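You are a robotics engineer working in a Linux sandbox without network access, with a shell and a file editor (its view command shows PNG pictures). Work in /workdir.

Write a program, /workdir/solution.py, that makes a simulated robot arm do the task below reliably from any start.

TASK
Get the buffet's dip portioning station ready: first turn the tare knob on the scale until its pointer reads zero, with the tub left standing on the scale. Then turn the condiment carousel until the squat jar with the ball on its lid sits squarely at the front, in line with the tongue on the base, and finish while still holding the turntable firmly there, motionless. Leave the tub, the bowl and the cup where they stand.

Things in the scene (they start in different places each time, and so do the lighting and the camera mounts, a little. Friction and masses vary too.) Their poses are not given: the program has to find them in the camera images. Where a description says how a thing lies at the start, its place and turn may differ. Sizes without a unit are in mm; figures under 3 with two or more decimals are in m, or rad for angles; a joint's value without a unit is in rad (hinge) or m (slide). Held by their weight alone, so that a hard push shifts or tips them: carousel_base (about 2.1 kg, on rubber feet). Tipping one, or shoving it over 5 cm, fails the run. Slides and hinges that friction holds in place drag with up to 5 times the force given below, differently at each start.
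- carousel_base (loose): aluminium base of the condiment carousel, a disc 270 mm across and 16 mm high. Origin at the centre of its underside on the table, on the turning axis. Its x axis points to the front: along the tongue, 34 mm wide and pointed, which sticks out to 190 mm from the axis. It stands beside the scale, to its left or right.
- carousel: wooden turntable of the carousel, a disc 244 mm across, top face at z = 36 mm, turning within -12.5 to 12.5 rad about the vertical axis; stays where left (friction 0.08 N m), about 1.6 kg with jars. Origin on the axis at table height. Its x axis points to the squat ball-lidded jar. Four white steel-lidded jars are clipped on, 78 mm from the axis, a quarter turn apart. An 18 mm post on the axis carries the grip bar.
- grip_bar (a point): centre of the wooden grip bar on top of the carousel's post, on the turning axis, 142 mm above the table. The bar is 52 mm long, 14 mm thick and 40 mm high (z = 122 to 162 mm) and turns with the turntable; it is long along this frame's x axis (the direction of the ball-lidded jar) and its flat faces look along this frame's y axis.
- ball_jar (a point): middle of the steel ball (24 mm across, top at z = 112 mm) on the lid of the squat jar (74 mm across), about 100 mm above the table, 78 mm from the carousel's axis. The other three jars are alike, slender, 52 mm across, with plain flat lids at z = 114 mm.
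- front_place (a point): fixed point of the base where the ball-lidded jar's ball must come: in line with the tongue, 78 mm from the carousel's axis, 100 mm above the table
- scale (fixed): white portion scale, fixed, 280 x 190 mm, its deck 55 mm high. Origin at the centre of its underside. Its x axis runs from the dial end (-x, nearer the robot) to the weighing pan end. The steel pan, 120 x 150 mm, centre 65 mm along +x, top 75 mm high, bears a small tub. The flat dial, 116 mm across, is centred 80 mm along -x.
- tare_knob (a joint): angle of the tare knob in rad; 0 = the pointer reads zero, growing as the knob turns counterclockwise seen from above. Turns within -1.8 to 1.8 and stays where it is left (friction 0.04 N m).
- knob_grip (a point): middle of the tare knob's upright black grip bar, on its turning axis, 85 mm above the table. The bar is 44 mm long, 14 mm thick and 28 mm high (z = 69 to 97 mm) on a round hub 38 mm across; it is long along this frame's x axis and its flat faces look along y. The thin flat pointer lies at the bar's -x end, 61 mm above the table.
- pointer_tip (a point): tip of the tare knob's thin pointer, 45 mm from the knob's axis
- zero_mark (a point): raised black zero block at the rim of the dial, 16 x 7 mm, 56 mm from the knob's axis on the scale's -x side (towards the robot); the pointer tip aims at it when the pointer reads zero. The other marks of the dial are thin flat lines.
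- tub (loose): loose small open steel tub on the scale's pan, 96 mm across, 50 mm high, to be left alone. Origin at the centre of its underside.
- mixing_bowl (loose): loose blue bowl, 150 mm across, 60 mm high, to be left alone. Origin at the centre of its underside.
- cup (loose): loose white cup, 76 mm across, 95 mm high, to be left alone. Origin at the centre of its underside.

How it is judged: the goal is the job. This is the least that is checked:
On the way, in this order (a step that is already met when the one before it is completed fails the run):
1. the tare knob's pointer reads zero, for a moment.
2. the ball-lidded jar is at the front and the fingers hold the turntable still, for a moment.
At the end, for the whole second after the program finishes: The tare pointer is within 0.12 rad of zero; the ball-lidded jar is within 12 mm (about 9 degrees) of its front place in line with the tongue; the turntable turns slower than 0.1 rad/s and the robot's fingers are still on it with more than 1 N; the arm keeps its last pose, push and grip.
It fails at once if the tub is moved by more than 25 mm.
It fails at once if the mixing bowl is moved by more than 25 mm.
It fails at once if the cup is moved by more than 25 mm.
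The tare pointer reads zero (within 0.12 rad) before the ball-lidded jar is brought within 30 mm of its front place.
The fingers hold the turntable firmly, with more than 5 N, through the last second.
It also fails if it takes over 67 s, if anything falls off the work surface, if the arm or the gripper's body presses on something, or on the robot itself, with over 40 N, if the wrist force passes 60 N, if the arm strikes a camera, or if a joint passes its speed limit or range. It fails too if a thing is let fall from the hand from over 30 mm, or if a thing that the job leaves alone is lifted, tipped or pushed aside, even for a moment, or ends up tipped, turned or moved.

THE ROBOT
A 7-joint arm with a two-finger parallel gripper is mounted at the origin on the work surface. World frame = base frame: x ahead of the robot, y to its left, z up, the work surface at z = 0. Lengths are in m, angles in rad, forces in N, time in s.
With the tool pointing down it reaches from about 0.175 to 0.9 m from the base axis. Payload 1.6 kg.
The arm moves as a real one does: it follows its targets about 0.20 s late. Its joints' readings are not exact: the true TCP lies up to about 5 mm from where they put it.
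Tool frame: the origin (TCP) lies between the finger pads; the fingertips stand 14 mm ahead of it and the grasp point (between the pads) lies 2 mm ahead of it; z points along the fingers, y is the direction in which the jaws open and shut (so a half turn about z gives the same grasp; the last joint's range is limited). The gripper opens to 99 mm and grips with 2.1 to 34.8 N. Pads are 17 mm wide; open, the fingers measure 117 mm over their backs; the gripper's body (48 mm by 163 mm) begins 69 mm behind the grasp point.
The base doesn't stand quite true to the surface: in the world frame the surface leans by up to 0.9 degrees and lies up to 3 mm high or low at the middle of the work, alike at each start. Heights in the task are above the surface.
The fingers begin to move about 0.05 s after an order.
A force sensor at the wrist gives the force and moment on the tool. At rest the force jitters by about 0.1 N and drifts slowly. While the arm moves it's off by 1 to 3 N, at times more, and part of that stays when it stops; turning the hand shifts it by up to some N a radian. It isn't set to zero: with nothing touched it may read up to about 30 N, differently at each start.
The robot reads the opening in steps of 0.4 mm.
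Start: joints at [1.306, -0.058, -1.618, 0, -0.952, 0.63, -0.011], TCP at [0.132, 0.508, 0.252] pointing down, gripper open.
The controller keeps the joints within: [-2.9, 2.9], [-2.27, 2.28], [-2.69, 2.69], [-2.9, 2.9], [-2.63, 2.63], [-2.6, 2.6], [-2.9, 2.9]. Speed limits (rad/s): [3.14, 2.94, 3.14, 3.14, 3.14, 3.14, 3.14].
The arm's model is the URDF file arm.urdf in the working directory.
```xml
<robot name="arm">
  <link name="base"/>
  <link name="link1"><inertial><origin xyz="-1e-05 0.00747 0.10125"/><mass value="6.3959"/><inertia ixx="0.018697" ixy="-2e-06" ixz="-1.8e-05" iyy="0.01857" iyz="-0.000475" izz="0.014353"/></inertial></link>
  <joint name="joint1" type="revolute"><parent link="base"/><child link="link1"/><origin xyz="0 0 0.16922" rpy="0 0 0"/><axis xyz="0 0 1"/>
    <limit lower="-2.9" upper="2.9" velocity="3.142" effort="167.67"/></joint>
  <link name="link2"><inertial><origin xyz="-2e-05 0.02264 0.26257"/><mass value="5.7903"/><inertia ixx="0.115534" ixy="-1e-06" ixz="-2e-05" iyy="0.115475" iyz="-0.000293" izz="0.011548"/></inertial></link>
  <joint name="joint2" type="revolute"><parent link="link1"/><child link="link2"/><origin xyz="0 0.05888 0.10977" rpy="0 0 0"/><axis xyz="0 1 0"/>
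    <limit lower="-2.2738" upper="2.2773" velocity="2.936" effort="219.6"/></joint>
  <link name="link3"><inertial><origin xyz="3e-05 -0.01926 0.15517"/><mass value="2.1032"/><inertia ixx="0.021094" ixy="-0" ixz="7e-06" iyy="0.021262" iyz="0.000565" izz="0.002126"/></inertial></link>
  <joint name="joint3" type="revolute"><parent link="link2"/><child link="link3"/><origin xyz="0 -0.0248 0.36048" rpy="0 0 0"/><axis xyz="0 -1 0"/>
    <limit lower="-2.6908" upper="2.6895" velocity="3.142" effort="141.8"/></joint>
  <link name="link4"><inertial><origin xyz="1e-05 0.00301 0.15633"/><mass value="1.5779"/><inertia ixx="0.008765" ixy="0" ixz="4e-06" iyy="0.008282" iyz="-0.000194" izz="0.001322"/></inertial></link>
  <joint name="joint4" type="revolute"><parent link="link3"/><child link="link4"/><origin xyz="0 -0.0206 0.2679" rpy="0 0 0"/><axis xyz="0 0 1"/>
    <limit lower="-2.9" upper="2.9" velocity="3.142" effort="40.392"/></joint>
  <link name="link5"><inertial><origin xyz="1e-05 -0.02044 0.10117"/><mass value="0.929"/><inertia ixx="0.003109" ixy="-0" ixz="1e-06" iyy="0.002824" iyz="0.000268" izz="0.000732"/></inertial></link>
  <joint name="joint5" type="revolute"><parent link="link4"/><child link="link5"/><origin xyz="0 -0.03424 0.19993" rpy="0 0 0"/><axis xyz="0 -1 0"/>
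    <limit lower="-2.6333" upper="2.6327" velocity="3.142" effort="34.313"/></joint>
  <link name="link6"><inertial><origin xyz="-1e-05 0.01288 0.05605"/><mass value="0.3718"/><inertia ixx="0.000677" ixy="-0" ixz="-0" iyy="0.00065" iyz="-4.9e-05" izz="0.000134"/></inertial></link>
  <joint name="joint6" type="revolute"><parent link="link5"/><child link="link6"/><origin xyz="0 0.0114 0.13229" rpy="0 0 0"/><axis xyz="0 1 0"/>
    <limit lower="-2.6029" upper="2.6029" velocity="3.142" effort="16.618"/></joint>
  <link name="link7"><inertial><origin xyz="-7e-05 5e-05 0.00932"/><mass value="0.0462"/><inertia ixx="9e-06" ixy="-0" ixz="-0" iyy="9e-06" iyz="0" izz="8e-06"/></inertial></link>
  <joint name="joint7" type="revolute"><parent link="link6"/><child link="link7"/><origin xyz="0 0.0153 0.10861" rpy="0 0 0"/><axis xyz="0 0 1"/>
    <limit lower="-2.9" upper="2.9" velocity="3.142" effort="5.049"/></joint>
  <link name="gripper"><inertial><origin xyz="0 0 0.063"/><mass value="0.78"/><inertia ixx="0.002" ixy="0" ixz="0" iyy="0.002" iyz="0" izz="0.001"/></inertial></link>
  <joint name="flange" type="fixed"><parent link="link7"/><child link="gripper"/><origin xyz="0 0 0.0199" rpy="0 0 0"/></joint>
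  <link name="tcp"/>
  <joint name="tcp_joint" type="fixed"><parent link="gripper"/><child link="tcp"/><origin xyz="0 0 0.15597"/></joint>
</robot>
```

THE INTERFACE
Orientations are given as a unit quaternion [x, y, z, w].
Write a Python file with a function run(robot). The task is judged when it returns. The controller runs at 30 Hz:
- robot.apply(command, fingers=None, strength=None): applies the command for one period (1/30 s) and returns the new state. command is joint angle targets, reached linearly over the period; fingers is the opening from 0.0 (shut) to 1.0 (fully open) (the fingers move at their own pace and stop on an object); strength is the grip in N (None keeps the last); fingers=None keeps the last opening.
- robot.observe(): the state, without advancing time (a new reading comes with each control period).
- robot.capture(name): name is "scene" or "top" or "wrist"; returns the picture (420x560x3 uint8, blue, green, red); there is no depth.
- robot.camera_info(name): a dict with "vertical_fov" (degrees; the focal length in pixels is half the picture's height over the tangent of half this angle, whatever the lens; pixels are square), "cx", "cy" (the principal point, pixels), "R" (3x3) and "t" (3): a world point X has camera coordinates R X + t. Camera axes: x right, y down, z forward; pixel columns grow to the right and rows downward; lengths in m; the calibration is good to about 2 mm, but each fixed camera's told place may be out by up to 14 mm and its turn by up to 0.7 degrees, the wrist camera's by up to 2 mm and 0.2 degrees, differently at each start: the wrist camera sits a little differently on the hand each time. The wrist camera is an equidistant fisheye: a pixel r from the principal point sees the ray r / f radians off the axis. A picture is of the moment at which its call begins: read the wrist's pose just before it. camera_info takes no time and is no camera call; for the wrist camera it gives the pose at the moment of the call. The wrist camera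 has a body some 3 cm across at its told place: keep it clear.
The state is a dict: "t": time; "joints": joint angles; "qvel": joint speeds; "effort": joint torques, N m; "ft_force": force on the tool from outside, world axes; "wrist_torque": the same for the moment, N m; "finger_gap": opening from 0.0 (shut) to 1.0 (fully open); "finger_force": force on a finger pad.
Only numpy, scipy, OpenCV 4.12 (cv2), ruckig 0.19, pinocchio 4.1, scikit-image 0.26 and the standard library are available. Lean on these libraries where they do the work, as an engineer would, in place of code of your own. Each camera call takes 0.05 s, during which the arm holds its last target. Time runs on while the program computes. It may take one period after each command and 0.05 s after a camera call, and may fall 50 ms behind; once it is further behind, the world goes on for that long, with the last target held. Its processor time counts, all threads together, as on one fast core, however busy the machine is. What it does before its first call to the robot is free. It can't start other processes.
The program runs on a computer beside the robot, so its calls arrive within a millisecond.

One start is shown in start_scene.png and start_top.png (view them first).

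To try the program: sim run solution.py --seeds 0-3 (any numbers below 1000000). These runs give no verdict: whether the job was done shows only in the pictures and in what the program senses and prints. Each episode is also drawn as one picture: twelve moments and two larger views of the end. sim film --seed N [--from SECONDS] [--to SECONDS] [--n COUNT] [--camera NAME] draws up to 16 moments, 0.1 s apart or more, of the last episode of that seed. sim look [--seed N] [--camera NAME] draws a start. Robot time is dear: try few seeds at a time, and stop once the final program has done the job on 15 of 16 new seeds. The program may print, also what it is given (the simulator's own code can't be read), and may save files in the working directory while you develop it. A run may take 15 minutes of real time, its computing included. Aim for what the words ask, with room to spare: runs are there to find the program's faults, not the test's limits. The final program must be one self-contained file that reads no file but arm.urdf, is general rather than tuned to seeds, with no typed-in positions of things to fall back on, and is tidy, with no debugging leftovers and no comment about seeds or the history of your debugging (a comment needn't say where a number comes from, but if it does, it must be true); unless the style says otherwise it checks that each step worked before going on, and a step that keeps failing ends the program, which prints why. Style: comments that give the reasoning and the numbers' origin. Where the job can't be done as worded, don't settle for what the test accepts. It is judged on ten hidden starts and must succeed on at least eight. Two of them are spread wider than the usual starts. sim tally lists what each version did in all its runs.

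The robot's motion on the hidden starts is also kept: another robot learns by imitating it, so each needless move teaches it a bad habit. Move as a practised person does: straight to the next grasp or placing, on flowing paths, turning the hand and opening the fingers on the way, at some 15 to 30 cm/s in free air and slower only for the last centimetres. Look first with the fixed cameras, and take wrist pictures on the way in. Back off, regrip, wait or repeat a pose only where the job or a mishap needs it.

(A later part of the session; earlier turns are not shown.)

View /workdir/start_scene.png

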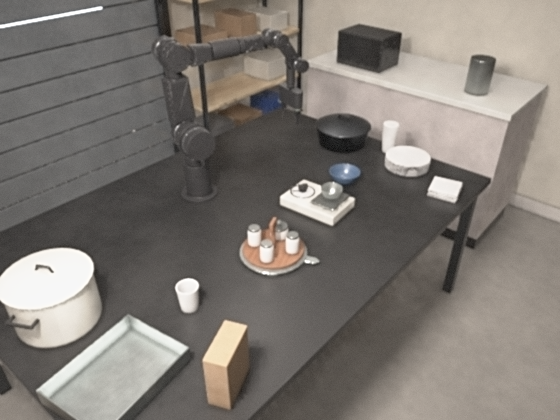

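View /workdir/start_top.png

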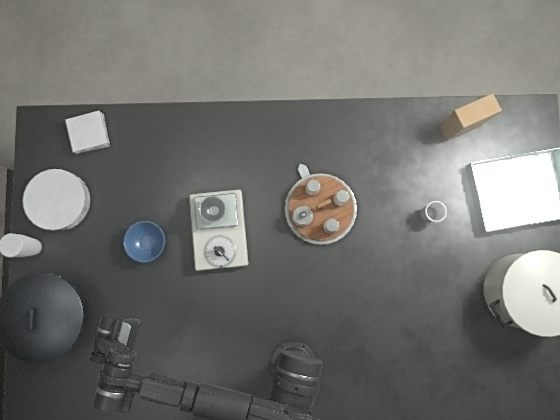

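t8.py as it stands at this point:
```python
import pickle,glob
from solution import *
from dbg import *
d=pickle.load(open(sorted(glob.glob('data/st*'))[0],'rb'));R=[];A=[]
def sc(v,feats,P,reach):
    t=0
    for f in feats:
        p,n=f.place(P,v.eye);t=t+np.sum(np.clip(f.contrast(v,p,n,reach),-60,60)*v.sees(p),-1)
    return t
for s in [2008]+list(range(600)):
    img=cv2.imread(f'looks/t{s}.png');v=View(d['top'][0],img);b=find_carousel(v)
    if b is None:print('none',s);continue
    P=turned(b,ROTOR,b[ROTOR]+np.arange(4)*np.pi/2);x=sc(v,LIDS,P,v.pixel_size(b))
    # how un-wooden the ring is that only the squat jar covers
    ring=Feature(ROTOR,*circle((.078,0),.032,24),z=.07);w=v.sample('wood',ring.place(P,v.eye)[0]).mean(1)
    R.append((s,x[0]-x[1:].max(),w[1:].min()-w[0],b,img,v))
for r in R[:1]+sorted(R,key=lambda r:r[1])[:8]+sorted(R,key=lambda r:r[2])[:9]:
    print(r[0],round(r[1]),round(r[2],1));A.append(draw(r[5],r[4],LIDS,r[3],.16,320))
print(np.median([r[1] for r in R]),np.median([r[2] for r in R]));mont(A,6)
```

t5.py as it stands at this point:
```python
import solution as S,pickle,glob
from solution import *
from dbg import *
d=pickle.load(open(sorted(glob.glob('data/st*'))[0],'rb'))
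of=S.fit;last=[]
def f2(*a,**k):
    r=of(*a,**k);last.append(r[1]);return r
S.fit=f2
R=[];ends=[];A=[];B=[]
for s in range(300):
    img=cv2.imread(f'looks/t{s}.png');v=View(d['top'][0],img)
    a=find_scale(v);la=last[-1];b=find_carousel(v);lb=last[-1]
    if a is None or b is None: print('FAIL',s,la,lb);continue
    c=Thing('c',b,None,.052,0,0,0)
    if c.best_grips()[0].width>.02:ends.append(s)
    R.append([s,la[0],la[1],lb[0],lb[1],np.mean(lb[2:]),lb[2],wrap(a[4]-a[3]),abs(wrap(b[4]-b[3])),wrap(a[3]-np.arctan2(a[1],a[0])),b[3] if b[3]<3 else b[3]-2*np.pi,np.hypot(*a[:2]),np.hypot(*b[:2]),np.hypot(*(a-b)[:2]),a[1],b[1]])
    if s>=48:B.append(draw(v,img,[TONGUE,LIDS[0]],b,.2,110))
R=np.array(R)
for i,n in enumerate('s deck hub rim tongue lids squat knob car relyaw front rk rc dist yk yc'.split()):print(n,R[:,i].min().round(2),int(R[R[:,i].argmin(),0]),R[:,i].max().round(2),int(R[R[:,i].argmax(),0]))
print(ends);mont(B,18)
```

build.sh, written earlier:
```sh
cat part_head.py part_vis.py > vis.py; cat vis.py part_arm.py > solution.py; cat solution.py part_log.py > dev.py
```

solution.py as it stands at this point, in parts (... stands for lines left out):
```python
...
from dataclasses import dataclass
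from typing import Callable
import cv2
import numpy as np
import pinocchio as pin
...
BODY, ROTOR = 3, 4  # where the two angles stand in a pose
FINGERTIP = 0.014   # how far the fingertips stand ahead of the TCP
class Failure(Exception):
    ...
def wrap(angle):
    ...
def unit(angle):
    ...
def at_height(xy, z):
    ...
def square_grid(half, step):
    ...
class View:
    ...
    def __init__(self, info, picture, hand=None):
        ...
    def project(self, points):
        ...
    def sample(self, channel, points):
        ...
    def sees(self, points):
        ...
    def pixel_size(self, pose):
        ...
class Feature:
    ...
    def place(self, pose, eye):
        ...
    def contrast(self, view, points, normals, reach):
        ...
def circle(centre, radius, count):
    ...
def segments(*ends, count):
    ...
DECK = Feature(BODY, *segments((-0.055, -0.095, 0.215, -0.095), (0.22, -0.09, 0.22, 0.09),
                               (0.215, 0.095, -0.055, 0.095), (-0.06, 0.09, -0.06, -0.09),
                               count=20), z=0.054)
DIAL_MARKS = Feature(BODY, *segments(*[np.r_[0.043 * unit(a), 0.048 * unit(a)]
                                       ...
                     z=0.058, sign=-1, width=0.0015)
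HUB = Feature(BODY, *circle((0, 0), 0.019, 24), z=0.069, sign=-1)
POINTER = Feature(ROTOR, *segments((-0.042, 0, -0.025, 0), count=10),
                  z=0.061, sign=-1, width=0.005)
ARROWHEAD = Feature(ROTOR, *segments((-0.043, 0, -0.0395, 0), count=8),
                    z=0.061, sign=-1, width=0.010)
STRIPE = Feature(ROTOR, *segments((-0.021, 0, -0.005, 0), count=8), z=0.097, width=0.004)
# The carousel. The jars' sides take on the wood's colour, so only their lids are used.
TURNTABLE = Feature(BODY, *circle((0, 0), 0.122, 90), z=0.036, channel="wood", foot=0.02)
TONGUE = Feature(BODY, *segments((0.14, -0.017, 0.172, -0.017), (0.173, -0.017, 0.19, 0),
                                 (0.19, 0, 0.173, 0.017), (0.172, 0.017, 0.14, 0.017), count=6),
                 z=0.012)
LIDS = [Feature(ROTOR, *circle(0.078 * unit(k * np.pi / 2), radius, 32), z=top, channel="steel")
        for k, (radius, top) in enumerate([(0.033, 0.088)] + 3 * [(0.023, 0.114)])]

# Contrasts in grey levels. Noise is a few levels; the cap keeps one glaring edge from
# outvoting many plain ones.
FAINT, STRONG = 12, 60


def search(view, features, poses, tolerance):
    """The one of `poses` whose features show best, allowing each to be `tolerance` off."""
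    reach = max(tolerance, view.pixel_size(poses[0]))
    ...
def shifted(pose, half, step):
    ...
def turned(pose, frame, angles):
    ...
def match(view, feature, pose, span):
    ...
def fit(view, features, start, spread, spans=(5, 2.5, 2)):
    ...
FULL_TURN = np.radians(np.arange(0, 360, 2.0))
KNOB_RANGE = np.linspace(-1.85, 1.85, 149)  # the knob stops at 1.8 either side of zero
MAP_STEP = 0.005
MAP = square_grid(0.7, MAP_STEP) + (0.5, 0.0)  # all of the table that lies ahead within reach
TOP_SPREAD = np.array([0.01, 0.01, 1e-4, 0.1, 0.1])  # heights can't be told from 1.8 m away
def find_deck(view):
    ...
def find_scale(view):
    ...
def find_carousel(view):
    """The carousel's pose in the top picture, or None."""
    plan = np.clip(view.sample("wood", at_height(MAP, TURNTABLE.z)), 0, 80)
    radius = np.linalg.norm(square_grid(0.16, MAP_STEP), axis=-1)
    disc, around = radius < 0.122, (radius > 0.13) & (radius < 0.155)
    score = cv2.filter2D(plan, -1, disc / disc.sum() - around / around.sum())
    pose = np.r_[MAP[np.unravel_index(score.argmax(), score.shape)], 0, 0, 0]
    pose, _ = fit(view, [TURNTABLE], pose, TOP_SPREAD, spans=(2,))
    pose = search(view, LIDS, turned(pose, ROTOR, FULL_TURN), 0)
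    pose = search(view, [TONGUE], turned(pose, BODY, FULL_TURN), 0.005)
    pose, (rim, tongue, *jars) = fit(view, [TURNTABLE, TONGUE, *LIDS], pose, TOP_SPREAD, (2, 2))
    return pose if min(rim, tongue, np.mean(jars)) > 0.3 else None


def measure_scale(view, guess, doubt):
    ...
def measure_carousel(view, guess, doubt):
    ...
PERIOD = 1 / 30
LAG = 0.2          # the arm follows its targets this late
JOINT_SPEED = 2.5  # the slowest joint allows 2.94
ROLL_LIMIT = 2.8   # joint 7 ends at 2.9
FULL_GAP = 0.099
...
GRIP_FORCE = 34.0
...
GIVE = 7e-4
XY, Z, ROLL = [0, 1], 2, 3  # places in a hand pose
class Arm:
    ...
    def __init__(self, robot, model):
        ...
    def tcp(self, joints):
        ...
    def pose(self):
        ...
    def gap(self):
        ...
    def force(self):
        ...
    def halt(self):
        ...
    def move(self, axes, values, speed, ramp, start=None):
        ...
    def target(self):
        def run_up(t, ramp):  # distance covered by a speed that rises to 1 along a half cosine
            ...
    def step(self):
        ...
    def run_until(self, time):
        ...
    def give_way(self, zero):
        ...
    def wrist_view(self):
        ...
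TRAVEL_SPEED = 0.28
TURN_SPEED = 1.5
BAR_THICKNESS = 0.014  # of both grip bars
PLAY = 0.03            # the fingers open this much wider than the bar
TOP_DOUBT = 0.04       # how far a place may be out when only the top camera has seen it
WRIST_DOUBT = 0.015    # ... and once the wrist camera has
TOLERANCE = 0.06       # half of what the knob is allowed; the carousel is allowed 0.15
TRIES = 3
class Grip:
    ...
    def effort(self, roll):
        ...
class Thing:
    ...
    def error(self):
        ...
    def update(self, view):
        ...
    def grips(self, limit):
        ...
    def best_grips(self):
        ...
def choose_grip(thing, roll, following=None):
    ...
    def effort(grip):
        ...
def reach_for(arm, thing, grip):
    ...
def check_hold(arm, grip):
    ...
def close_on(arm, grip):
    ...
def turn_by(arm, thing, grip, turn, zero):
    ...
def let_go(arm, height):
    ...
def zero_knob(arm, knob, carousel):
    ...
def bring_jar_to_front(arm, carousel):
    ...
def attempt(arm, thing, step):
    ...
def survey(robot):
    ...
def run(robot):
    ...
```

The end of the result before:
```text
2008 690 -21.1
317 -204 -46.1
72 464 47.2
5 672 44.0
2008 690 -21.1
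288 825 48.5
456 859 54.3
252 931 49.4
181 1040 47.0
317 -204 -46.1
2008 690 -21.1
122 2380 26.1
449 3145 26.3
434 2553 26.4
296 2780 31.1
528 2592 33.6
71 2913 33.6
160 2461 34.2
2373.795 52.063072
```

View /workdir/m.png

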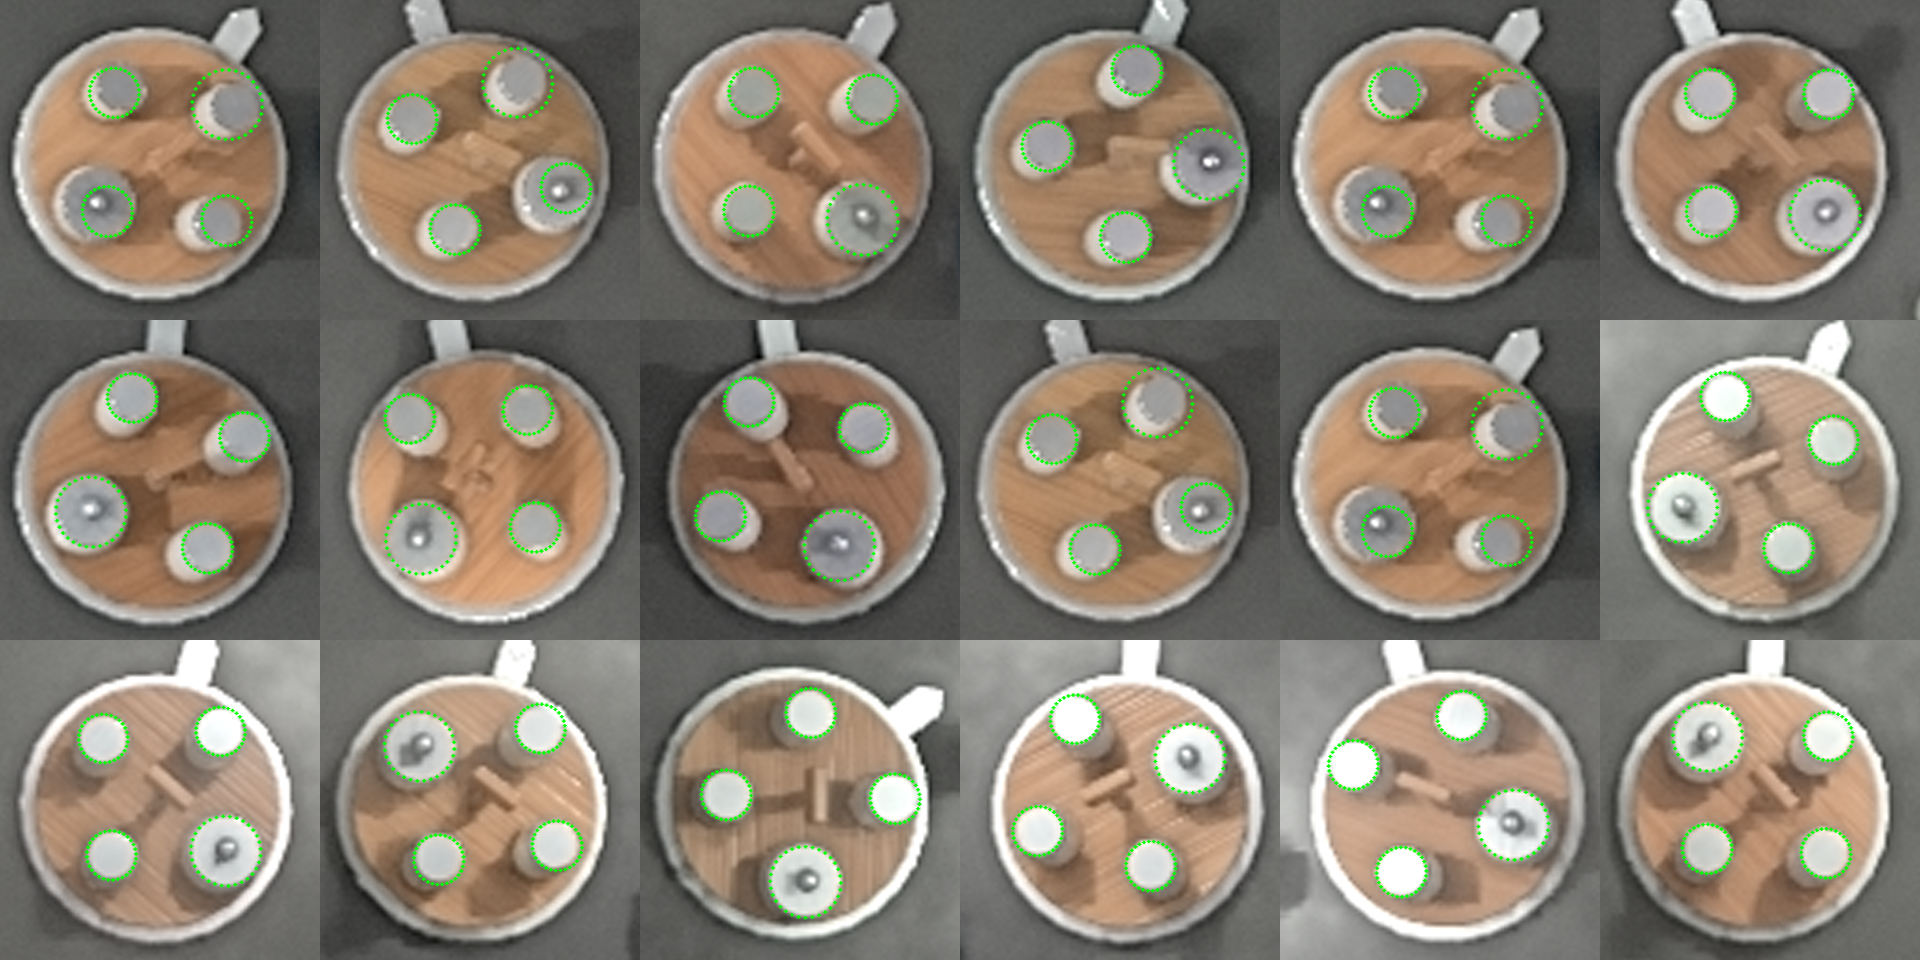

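```bash
cd /workdir; python3 - <<'E'
s=open('part_vis.py').read()
a='''    pose = search(view, LIDS, turned(pose, ROTOR, FULL_TURN), 0)
'''
assert s.count(a)==1
s=s.replace(a,a+'''    # Lid edges place the four jars, but from the side a brightly lit slender jar can pass for
    # the wide lid. The squat jar is the one that hides the wood all around its centre.
    quarters = turned(pose, ROTOR, pose[ROTOR] + np.arange(4) * np.pi / 2)
    wood = view.sample("wood", SQUAT_GIRTH.place(quarters, view.eye)[0])
    pose = quarters[np.argmin(wood.mean(axis=1))]
''')
a="\n# Contrasts in grey"
s=s.replace(a,'''# A ring halfway between the slender jars' radius (26 mm) and the squat one's (37 mm).
SQUAT_GIRTH = Feature(ROTOR, *circle((0.078, 0), 0.032, 24), z=0.07)
'''+a)
s=s.replace("so only their lids are used.","so the lids' edges are fitted.").replace("but from the side a brightly lit slender jar can pass for\n    # the wide lid.","but a slender jar with a brightly lit side can pass for\n    # the wide lid.")
open('part_vis.py','w').write(s)
E
sh build.sh; python3 t8.py; sed -i 's/range(300)/range(600)/' t5.py; cp m.png m1.png; python3 t5.py | head -17; sim run solution.py --seeds 2008
```

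View /workdir/m1.png

```text
2008 668 45.4
72 464 47.2
2008 668 45.4
5 672 44.0
317 815 51.3
288 825 48.5
456 859 54.3
252 931 49.4
181 1040 47.0
122 2380 26.1
449 3145 26.3
434 2553 26.4
296 2780 31.1
528 2592 33.6
71 2913 33.6
160 2461 34.2
398 3173 34.9
358 3026 35.2
2373.795 52.063072
s 0.0 0 599.0 599
deck 0.81 102 1.0 0
hub 0.79 301 1.0 8
rim 0.62 329 1.0 2
tongue 0.92 215 1.0 0
lids 0.64 456 1.0 15
squat 0.47 443 1.0 0
knob 0.38 73 1.35 4
car 0.71 60 3.14 123
relyaw -1.19 575 1.23 28
front -0.95 296 0.88 126
rk 0.46 492 0.68 298
rc 0.42 361 0.69 360
dist 0.29 519 0.5 76
yk -0.37 430 0.34 298
yc -0.36 58 0.34 534
[7, 17, 20, 40, 47, 70, 74, 77, 85, 90, 98, 106, 107, 110, 118, 119, 123, 128, 131, 137, 157, 172, 175, 181, 194, 207, 211, 215, 217, 228, 233, 249, 253, 256, 259, 286, 294, 297, 319, 334, 348, 356, 366, 367, 369, 386, 396, 399, 406, 407, 419, 420, 431, 436, 457, 464, 478, 483, 487, 492, 497, 506, 517, 518, 519, 521, 523, 527, 550, 568]
seed 2008: ran (14.88 s)
  peaks (forces smoothed over 0.04 s; joint_speed as a share of its limit): {'wrist_N': 11.0, 'joint_speed': 0.48}
  printed:
    Done: pointer at +0.017 rad, jar +0.011 rad from the front, held with 34 N
seed 2008 drawn, picture: /workdir/pics/film_47_2008.png
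1 run
```

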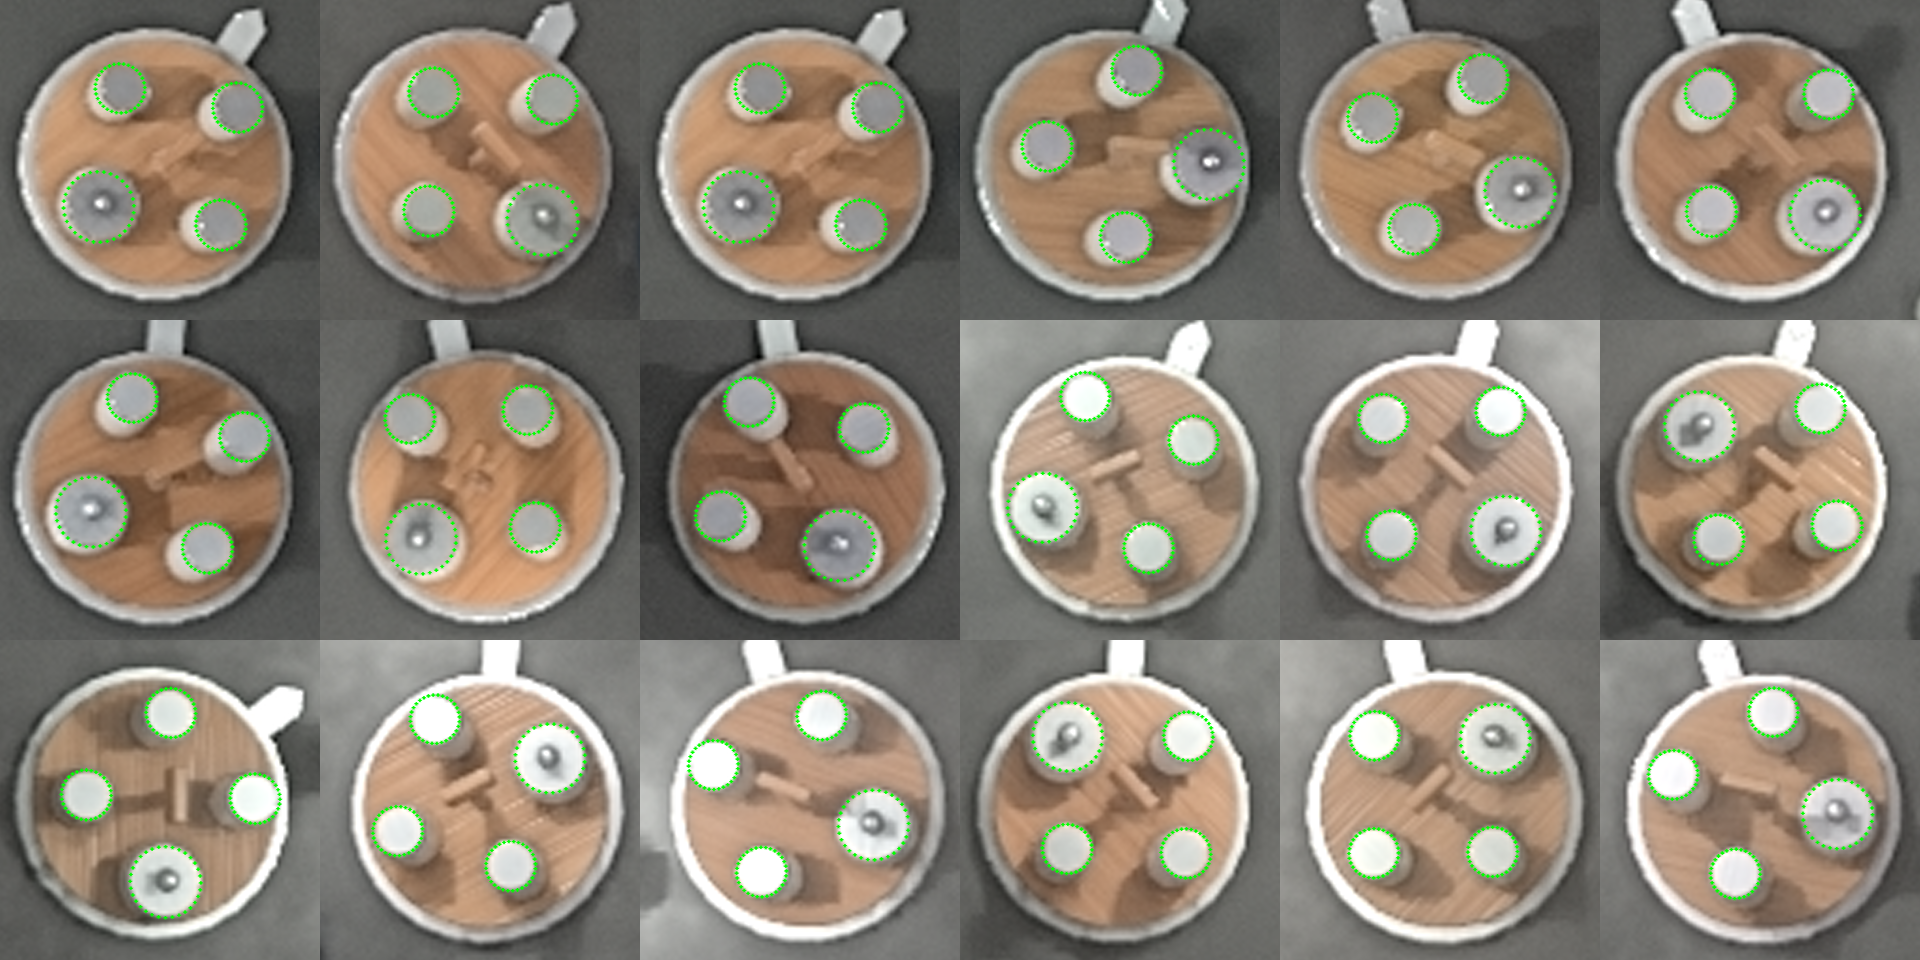

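```bash
cd /workdir; sim run solution.py --seeds 3000-3007 | grep -v -e drawn -e printed:;  sim run solution.py --seeds 3008-3015 | grep -v -e drawn -e printed:; python3 - <<'E'
import cv2,glob,numpy as np
for k in (0,1):
    ims=[]
    for s in range(3000+8*k,3008+8*k):
        im=cv2.imread(glob.glob(f'pics/film_*_{s}.png')[0]);w=cv2.resize(im[675:1025,110:490],(272,250));t=cv2.resize(im[790:990,730:1070],(425,250),interpolation=cv2.INTER_CUBIC);c=cv2.resize(im[450+80:450+170,900+100:900+215],(320,250),interpolation=cv2.INTER_CUBIC)
        ims.append(np.hstack([w,t,c]))
    cv2.imwrite(f'm{k}.png',np.vstack([np.hstack(ims[i:i+2]) for i in range(0,8,2)]))
E
awk 'length>100' solution.py; grep -n -i -E 'seed|debug|pickle' solution.py; sim tally | tail -30
```

View /workdir/m0.png

View /workdir/m1.png

```text
seed 3000: ran (13.02 s)
  peaks (forces smoothed over 0.04 s; joint_speed as a share of its limit): {'wrist_N': 8.97, 'joint_speed': 0.47}
    Done: pointer at +0.016 rad, jar +0.018 rad from the front, held with 34 N
seed 3001: ran (14.64 s, 0.09 s of it while the program computed)
  peaks (forces smoothed over 0.04 s; joint_speed as a share of its limit): {'wrist_N': 9.35, 'joint_speed': 0.48}
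    Done: pointer at +0.024 rad, jar +0.018 rad from the front, held with 34 N
seed 3002: ran (12.6 s, 0.05 s of it while the program computed)
  peaks (forces smoothed over 0.04 s; joint_speed as a share of its limit): {'wrist_N': 19.33, 'joint_speed': 0.47}
    Done: pointer at +0.019 rad, jar +0.021 rad from the front, held with 34 N
seed 3003: ran (15.02 s)
  peaks (forces smoothed over 0.04 s; joint_speed as a share of its limit): {'wrist_N': 11.77, 'joint_speed': 0.48}
    Done: pointer at +0.023 rad, jar +0.012 rad from the front, held with 34 N
seed 3004: ran (14.62 s)
  peaks (forces smoothed over 0.04 s; joint_speed as a share of its limit): {'wrist_N': 15.74, 'joint_speed': 0.45}
    Done: pointer at +0.014 rad, jar +0.017 rad from the front, held with 34 N
seed 3005: ran (14.32 s)
  peaks (forces smoothed over 0.04 s; joint_speed as a share of its limit): {'wrist_N': 8.63, 'joint_speed': 0.47}
    Done: pointer at +0.024 rad, jar -0.027 rad from the front, held with 34 N
seed 3006: ran (14.58 s)
  peaks (forces smoothed over 0.04 s; joint_speed as a share of its limit): {'wrist_N': 7.45, 'joint_speed': 0.47}
    Done: pointer at -0.001 rad, jar -0.013 rad from the front, held with 34 N
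seed 3007: ran (14.43 s, 0.05 s of it while the program computed)
  peaks (forces smoothed over 0.04 s; joint_speed as a share of its limit): {'wrist_N': 6.37, 'joint_speed': 0.49}
    Done: pointer at -0.004 rad, jar -0.008 rad from the front, held with 34 N
8 run
seed 3008: ran (14.7 s, 0.05 s of it while the program computed)
  peaks (forces smoothed over 0.04 s; joint_speed as a share of its limit): {'wrist_N': 8.29, 'joint_speed': 0.47}
    Done: pointer at +0.011 rad, jar +0.010 rad from the front, held with 34 N
seed 3009: ran (14.28 s)
  peaks (forces smoothed over 0.04 s; joint_speed as a share of its limit): {'wrist_N': 7.57, 'joint_speed': 0.47}
    Done: pointer at +0.006 rad, jar +0.012 rad from the front, held with 34 N
seed 3010: ran (14.28 s)
  peaks (forces smoothed over 0.04 s; joint_speed as a share of its limit): {'wrist_N': 7.52, 'joint_speed': 0.48}
    Done: pointer at -0.001 rad, jar +0.010 rad from the front, held with 34 N
seed 3011: ran (14.72 s)
  peaks (forces smoothed over 0.04 s; joint_speed as a share of its limit): {'wrist_N': 5.61, 'joint_speed': 0.47}
    Done: pointer at +0.000 rad, jar +0.008 rad from the front, held with 34 N
seed 3012: ran (13.48 s)
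  peaks (forces smoothed over 0.04 s; joint_speed as a share of its limit): {'wrist_N': 17.7, 'joint_speed': 0.47}
    Done: pointer at -0.002 rad, jar -0.013 rad from the front, held with 34 N
seed 3013: ran (13.57 s, 0.05 s of it while the program computed)
  peaks (forces smoothed over 0.04 s; joint_speed as a share of its limit): {'wrist_N': 18.64, 'joint_speed': 0.45}
    Done: pointer at +0.009 rad, jar -0.006 rad from the front, held with 34 N
seed 3014: ran (13.12 s)
  peaks (forces smoothed over 0.04 s; joint_speed as a share of its limit): {'wrist_N': 7.23, 'joint_speed': 0.48}
    Done: pointer at +0.002 rad, jar -0.015 rad from the front, held with 34 N
seed 3015: ran (12.95 s)
  peaks (forces smoothed over 0.04 s; joint_speed as a share of its limit): {'wrist_N': 8.82, 'joint_speed': 0.48}
    Done: pointer at +0.009 rad, jar +0.023 rad from the front, held with 34 N
8 run
version 1, probe0.py: 2 runs, on seeds 0-1; peak wrist force 0 N, highest fall 0 mm, largest shift of a thing to be left alone 0 mm
version 2, probe1.py: 3 runs, on seeds 0,12,15; peak wrist force 2 N, highest fall 0 mm, largest shift of a thing to be left alone 0 mm
version 3, dev.py: 1 runs, on seeds 15; peak wrist force 12 N, highest fall 0 mm, largest shift of a thing to be left alone 0 mm
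version 4, dev.py: 4 runs, on seeds 7,17,28,32; peak wrist force 14 N, highest fall 0 mm, largest shift of a thing to be left alone 0 mm
version 5, mishap.py: 1 runs, on seeds 9; peak wrist force 59 N, highest fall 0 mm, largest shift of a thing to be left alone 0 mm
version 6, mishap.py: 1 runs, on seeds 9; peak wrist force 35 N, highest fall 0 mm, largest shift of a thing to be left alone 0 mm
version 7, solution.py: 16 runs, on seeds 1000-1015; peak wrist force 14 N, highest fall 0 mm, largest shift of a thing to be left alone 0 mm
version 8, hold.py: 1 runs, on seeds 1010; peak wrist force 6 N, highest fall 0 mm, largest shift of a thing to be left alone 0 mm
version 9, hold2.py: 1 runs, on seeds 1010; peak wrist force 6 N, highest fall 0 mm, largest shift of a thing to be left alone 0 mm
version 10, solution.py: 16 runs, on seeds 2000-2015; peak wrist force 15 N, highest fall 0 mm, largest shift of a thing to be left alone 0 mm
version 11, solution.py as it stands: 17 runs, on seeds 2008,3000-3015; peak wrist force 19 N, highest fall 0 mm, largest shift of a thing to be left alone 0 mm
```

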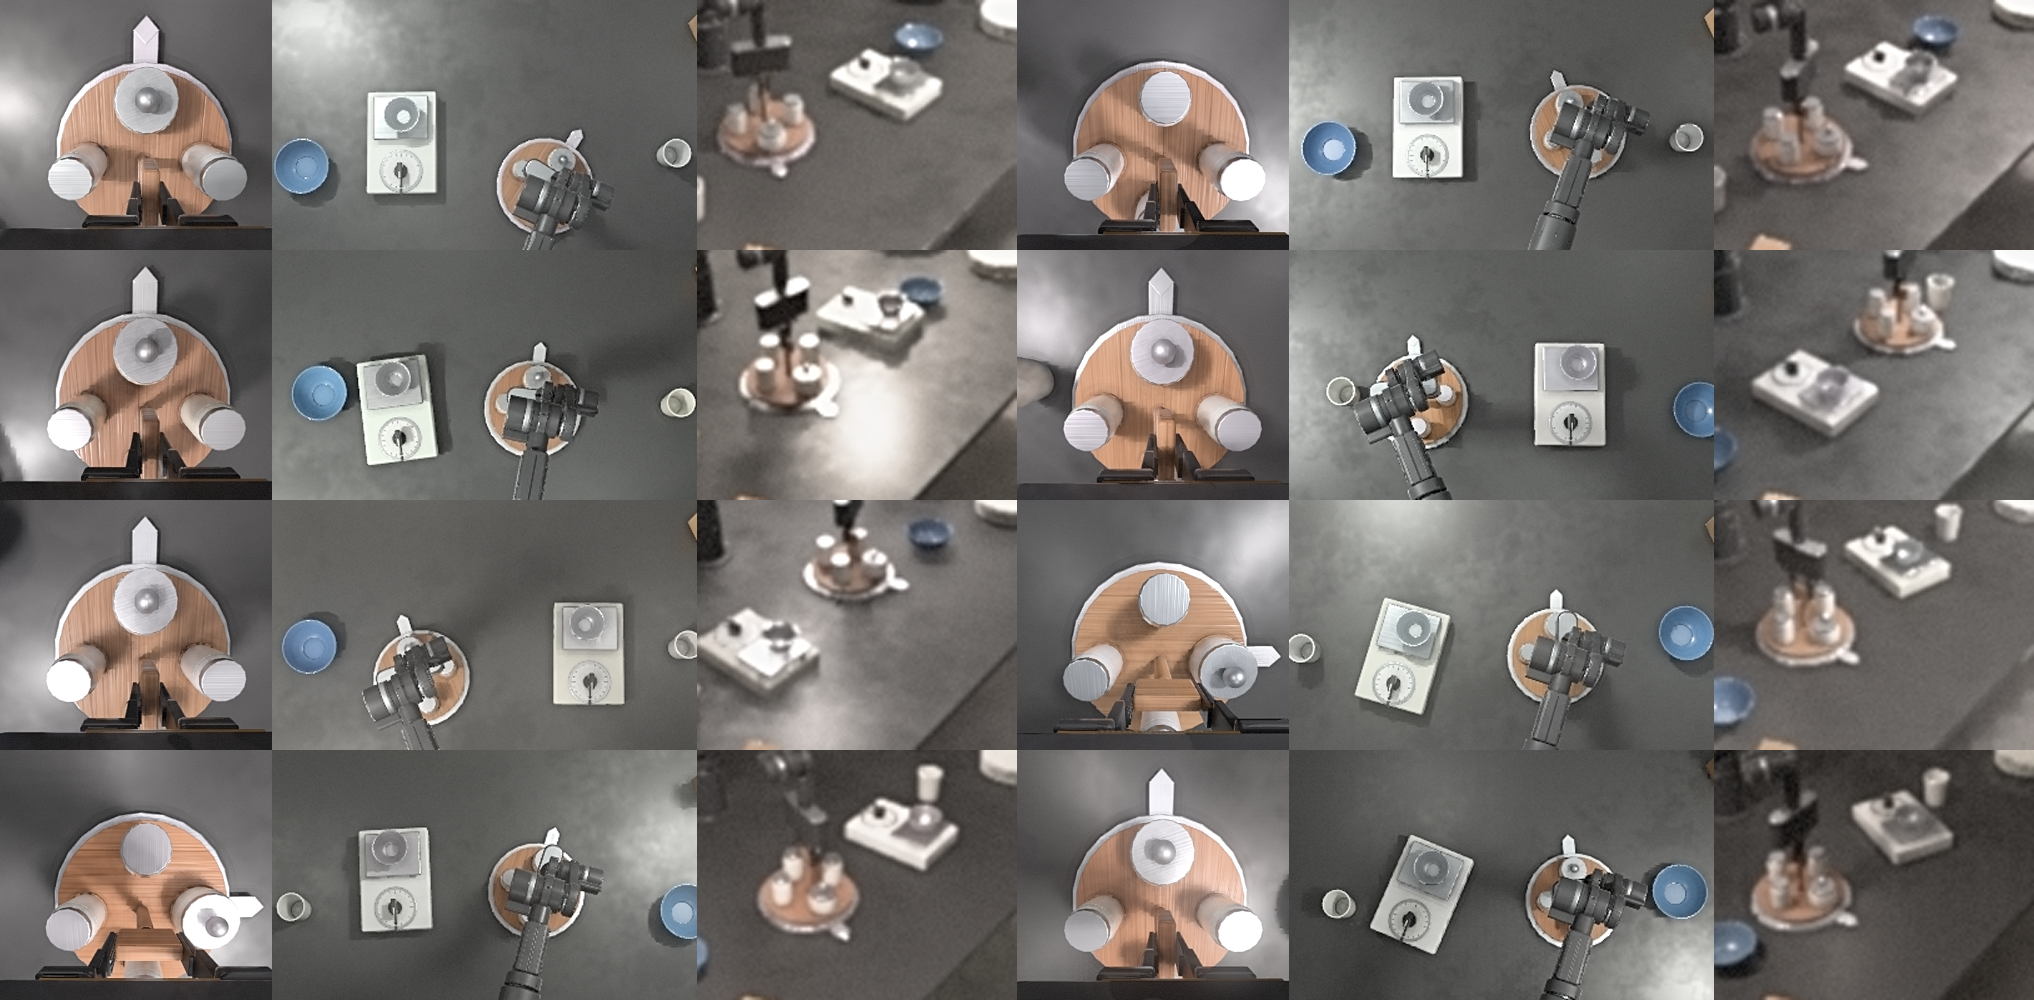

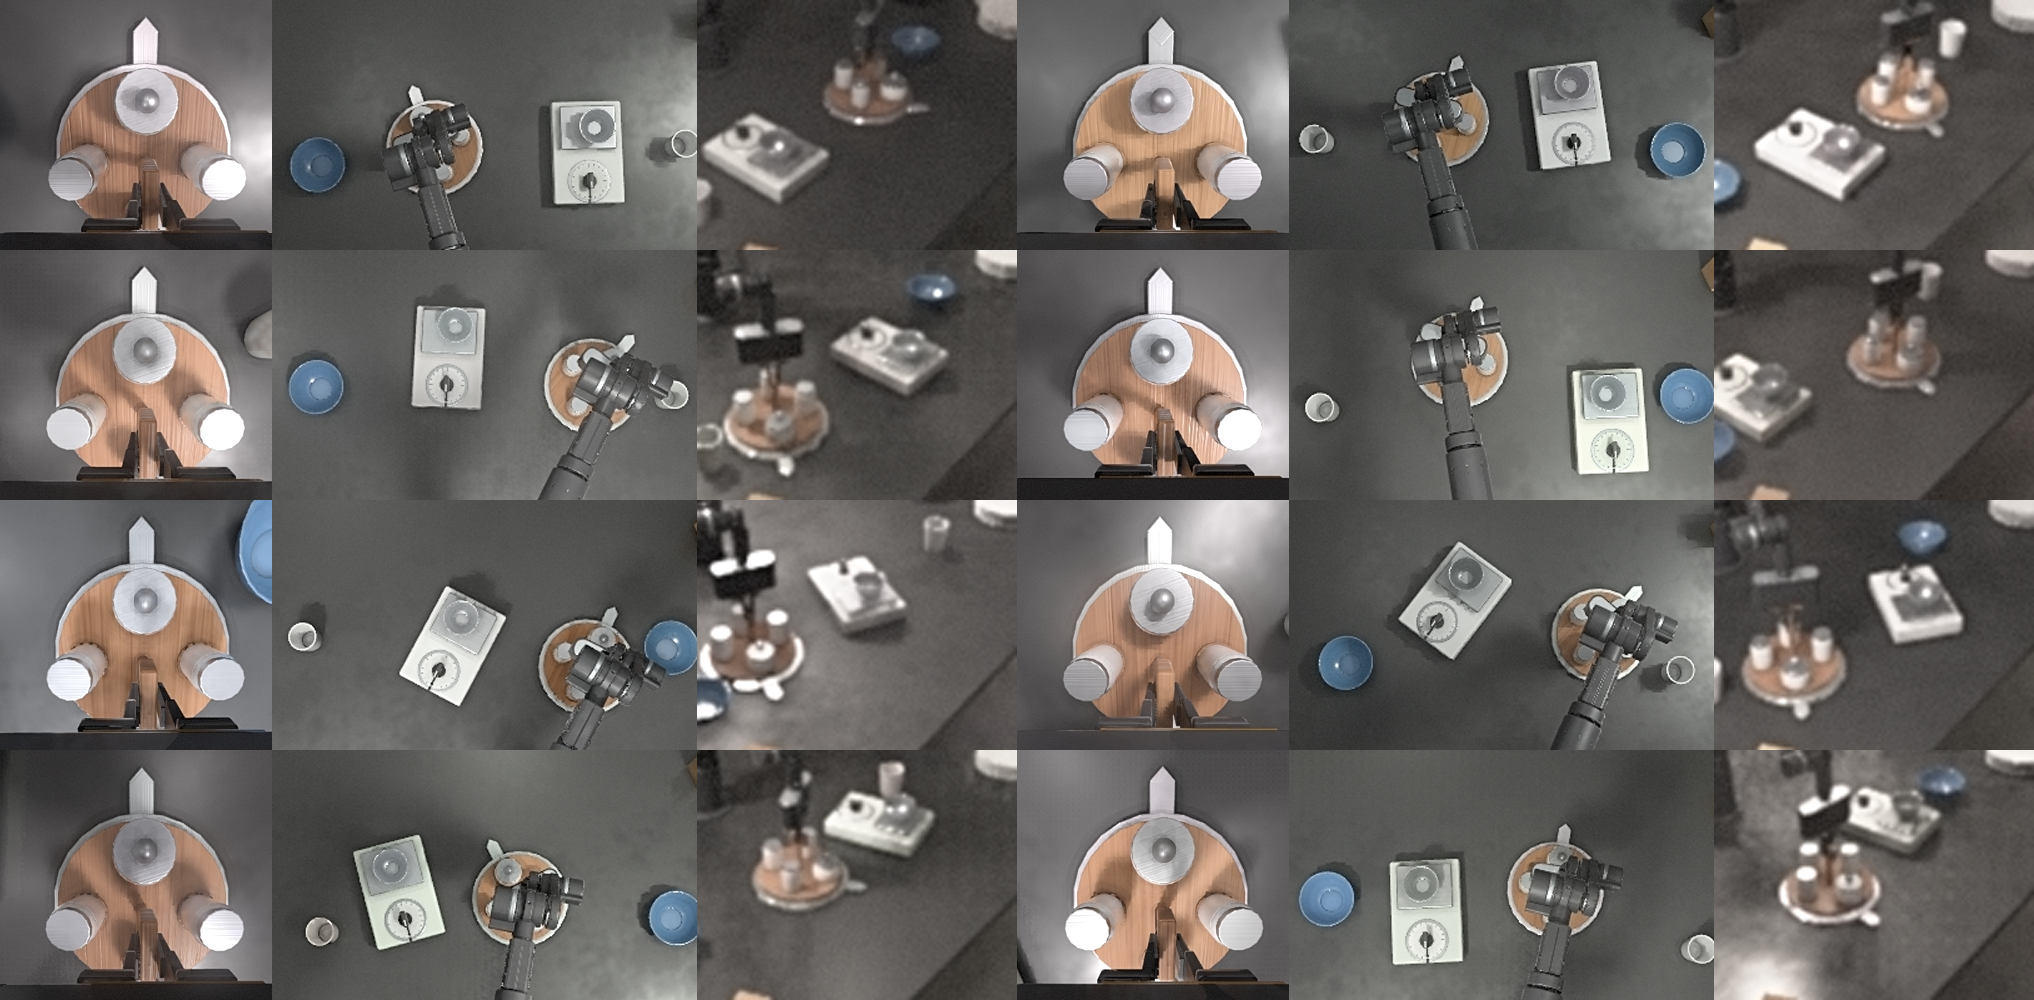

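```bash
cd /workdir; mkdir -p scratch; for f in *; do case $f in solution.py|arm.urdf|start_*.png|pics|scratch) ;; *) mv $f scratch/;; esac; done; ls; python3 -B -c "import solution; print(solution.run)"; sim tally | tail -1
```

```text
arm.urdf
pics
scratch
solution.py
start_scene.png
start_top.png
<function run at 0x7ff428d66de0>
version 11, solution.py as it stands: 17 runs, on seeds 2008,3000-3015; peak wrist force 19 N, highest fall 0 mm, largest shift of a thing to be left alone 0 mm
```

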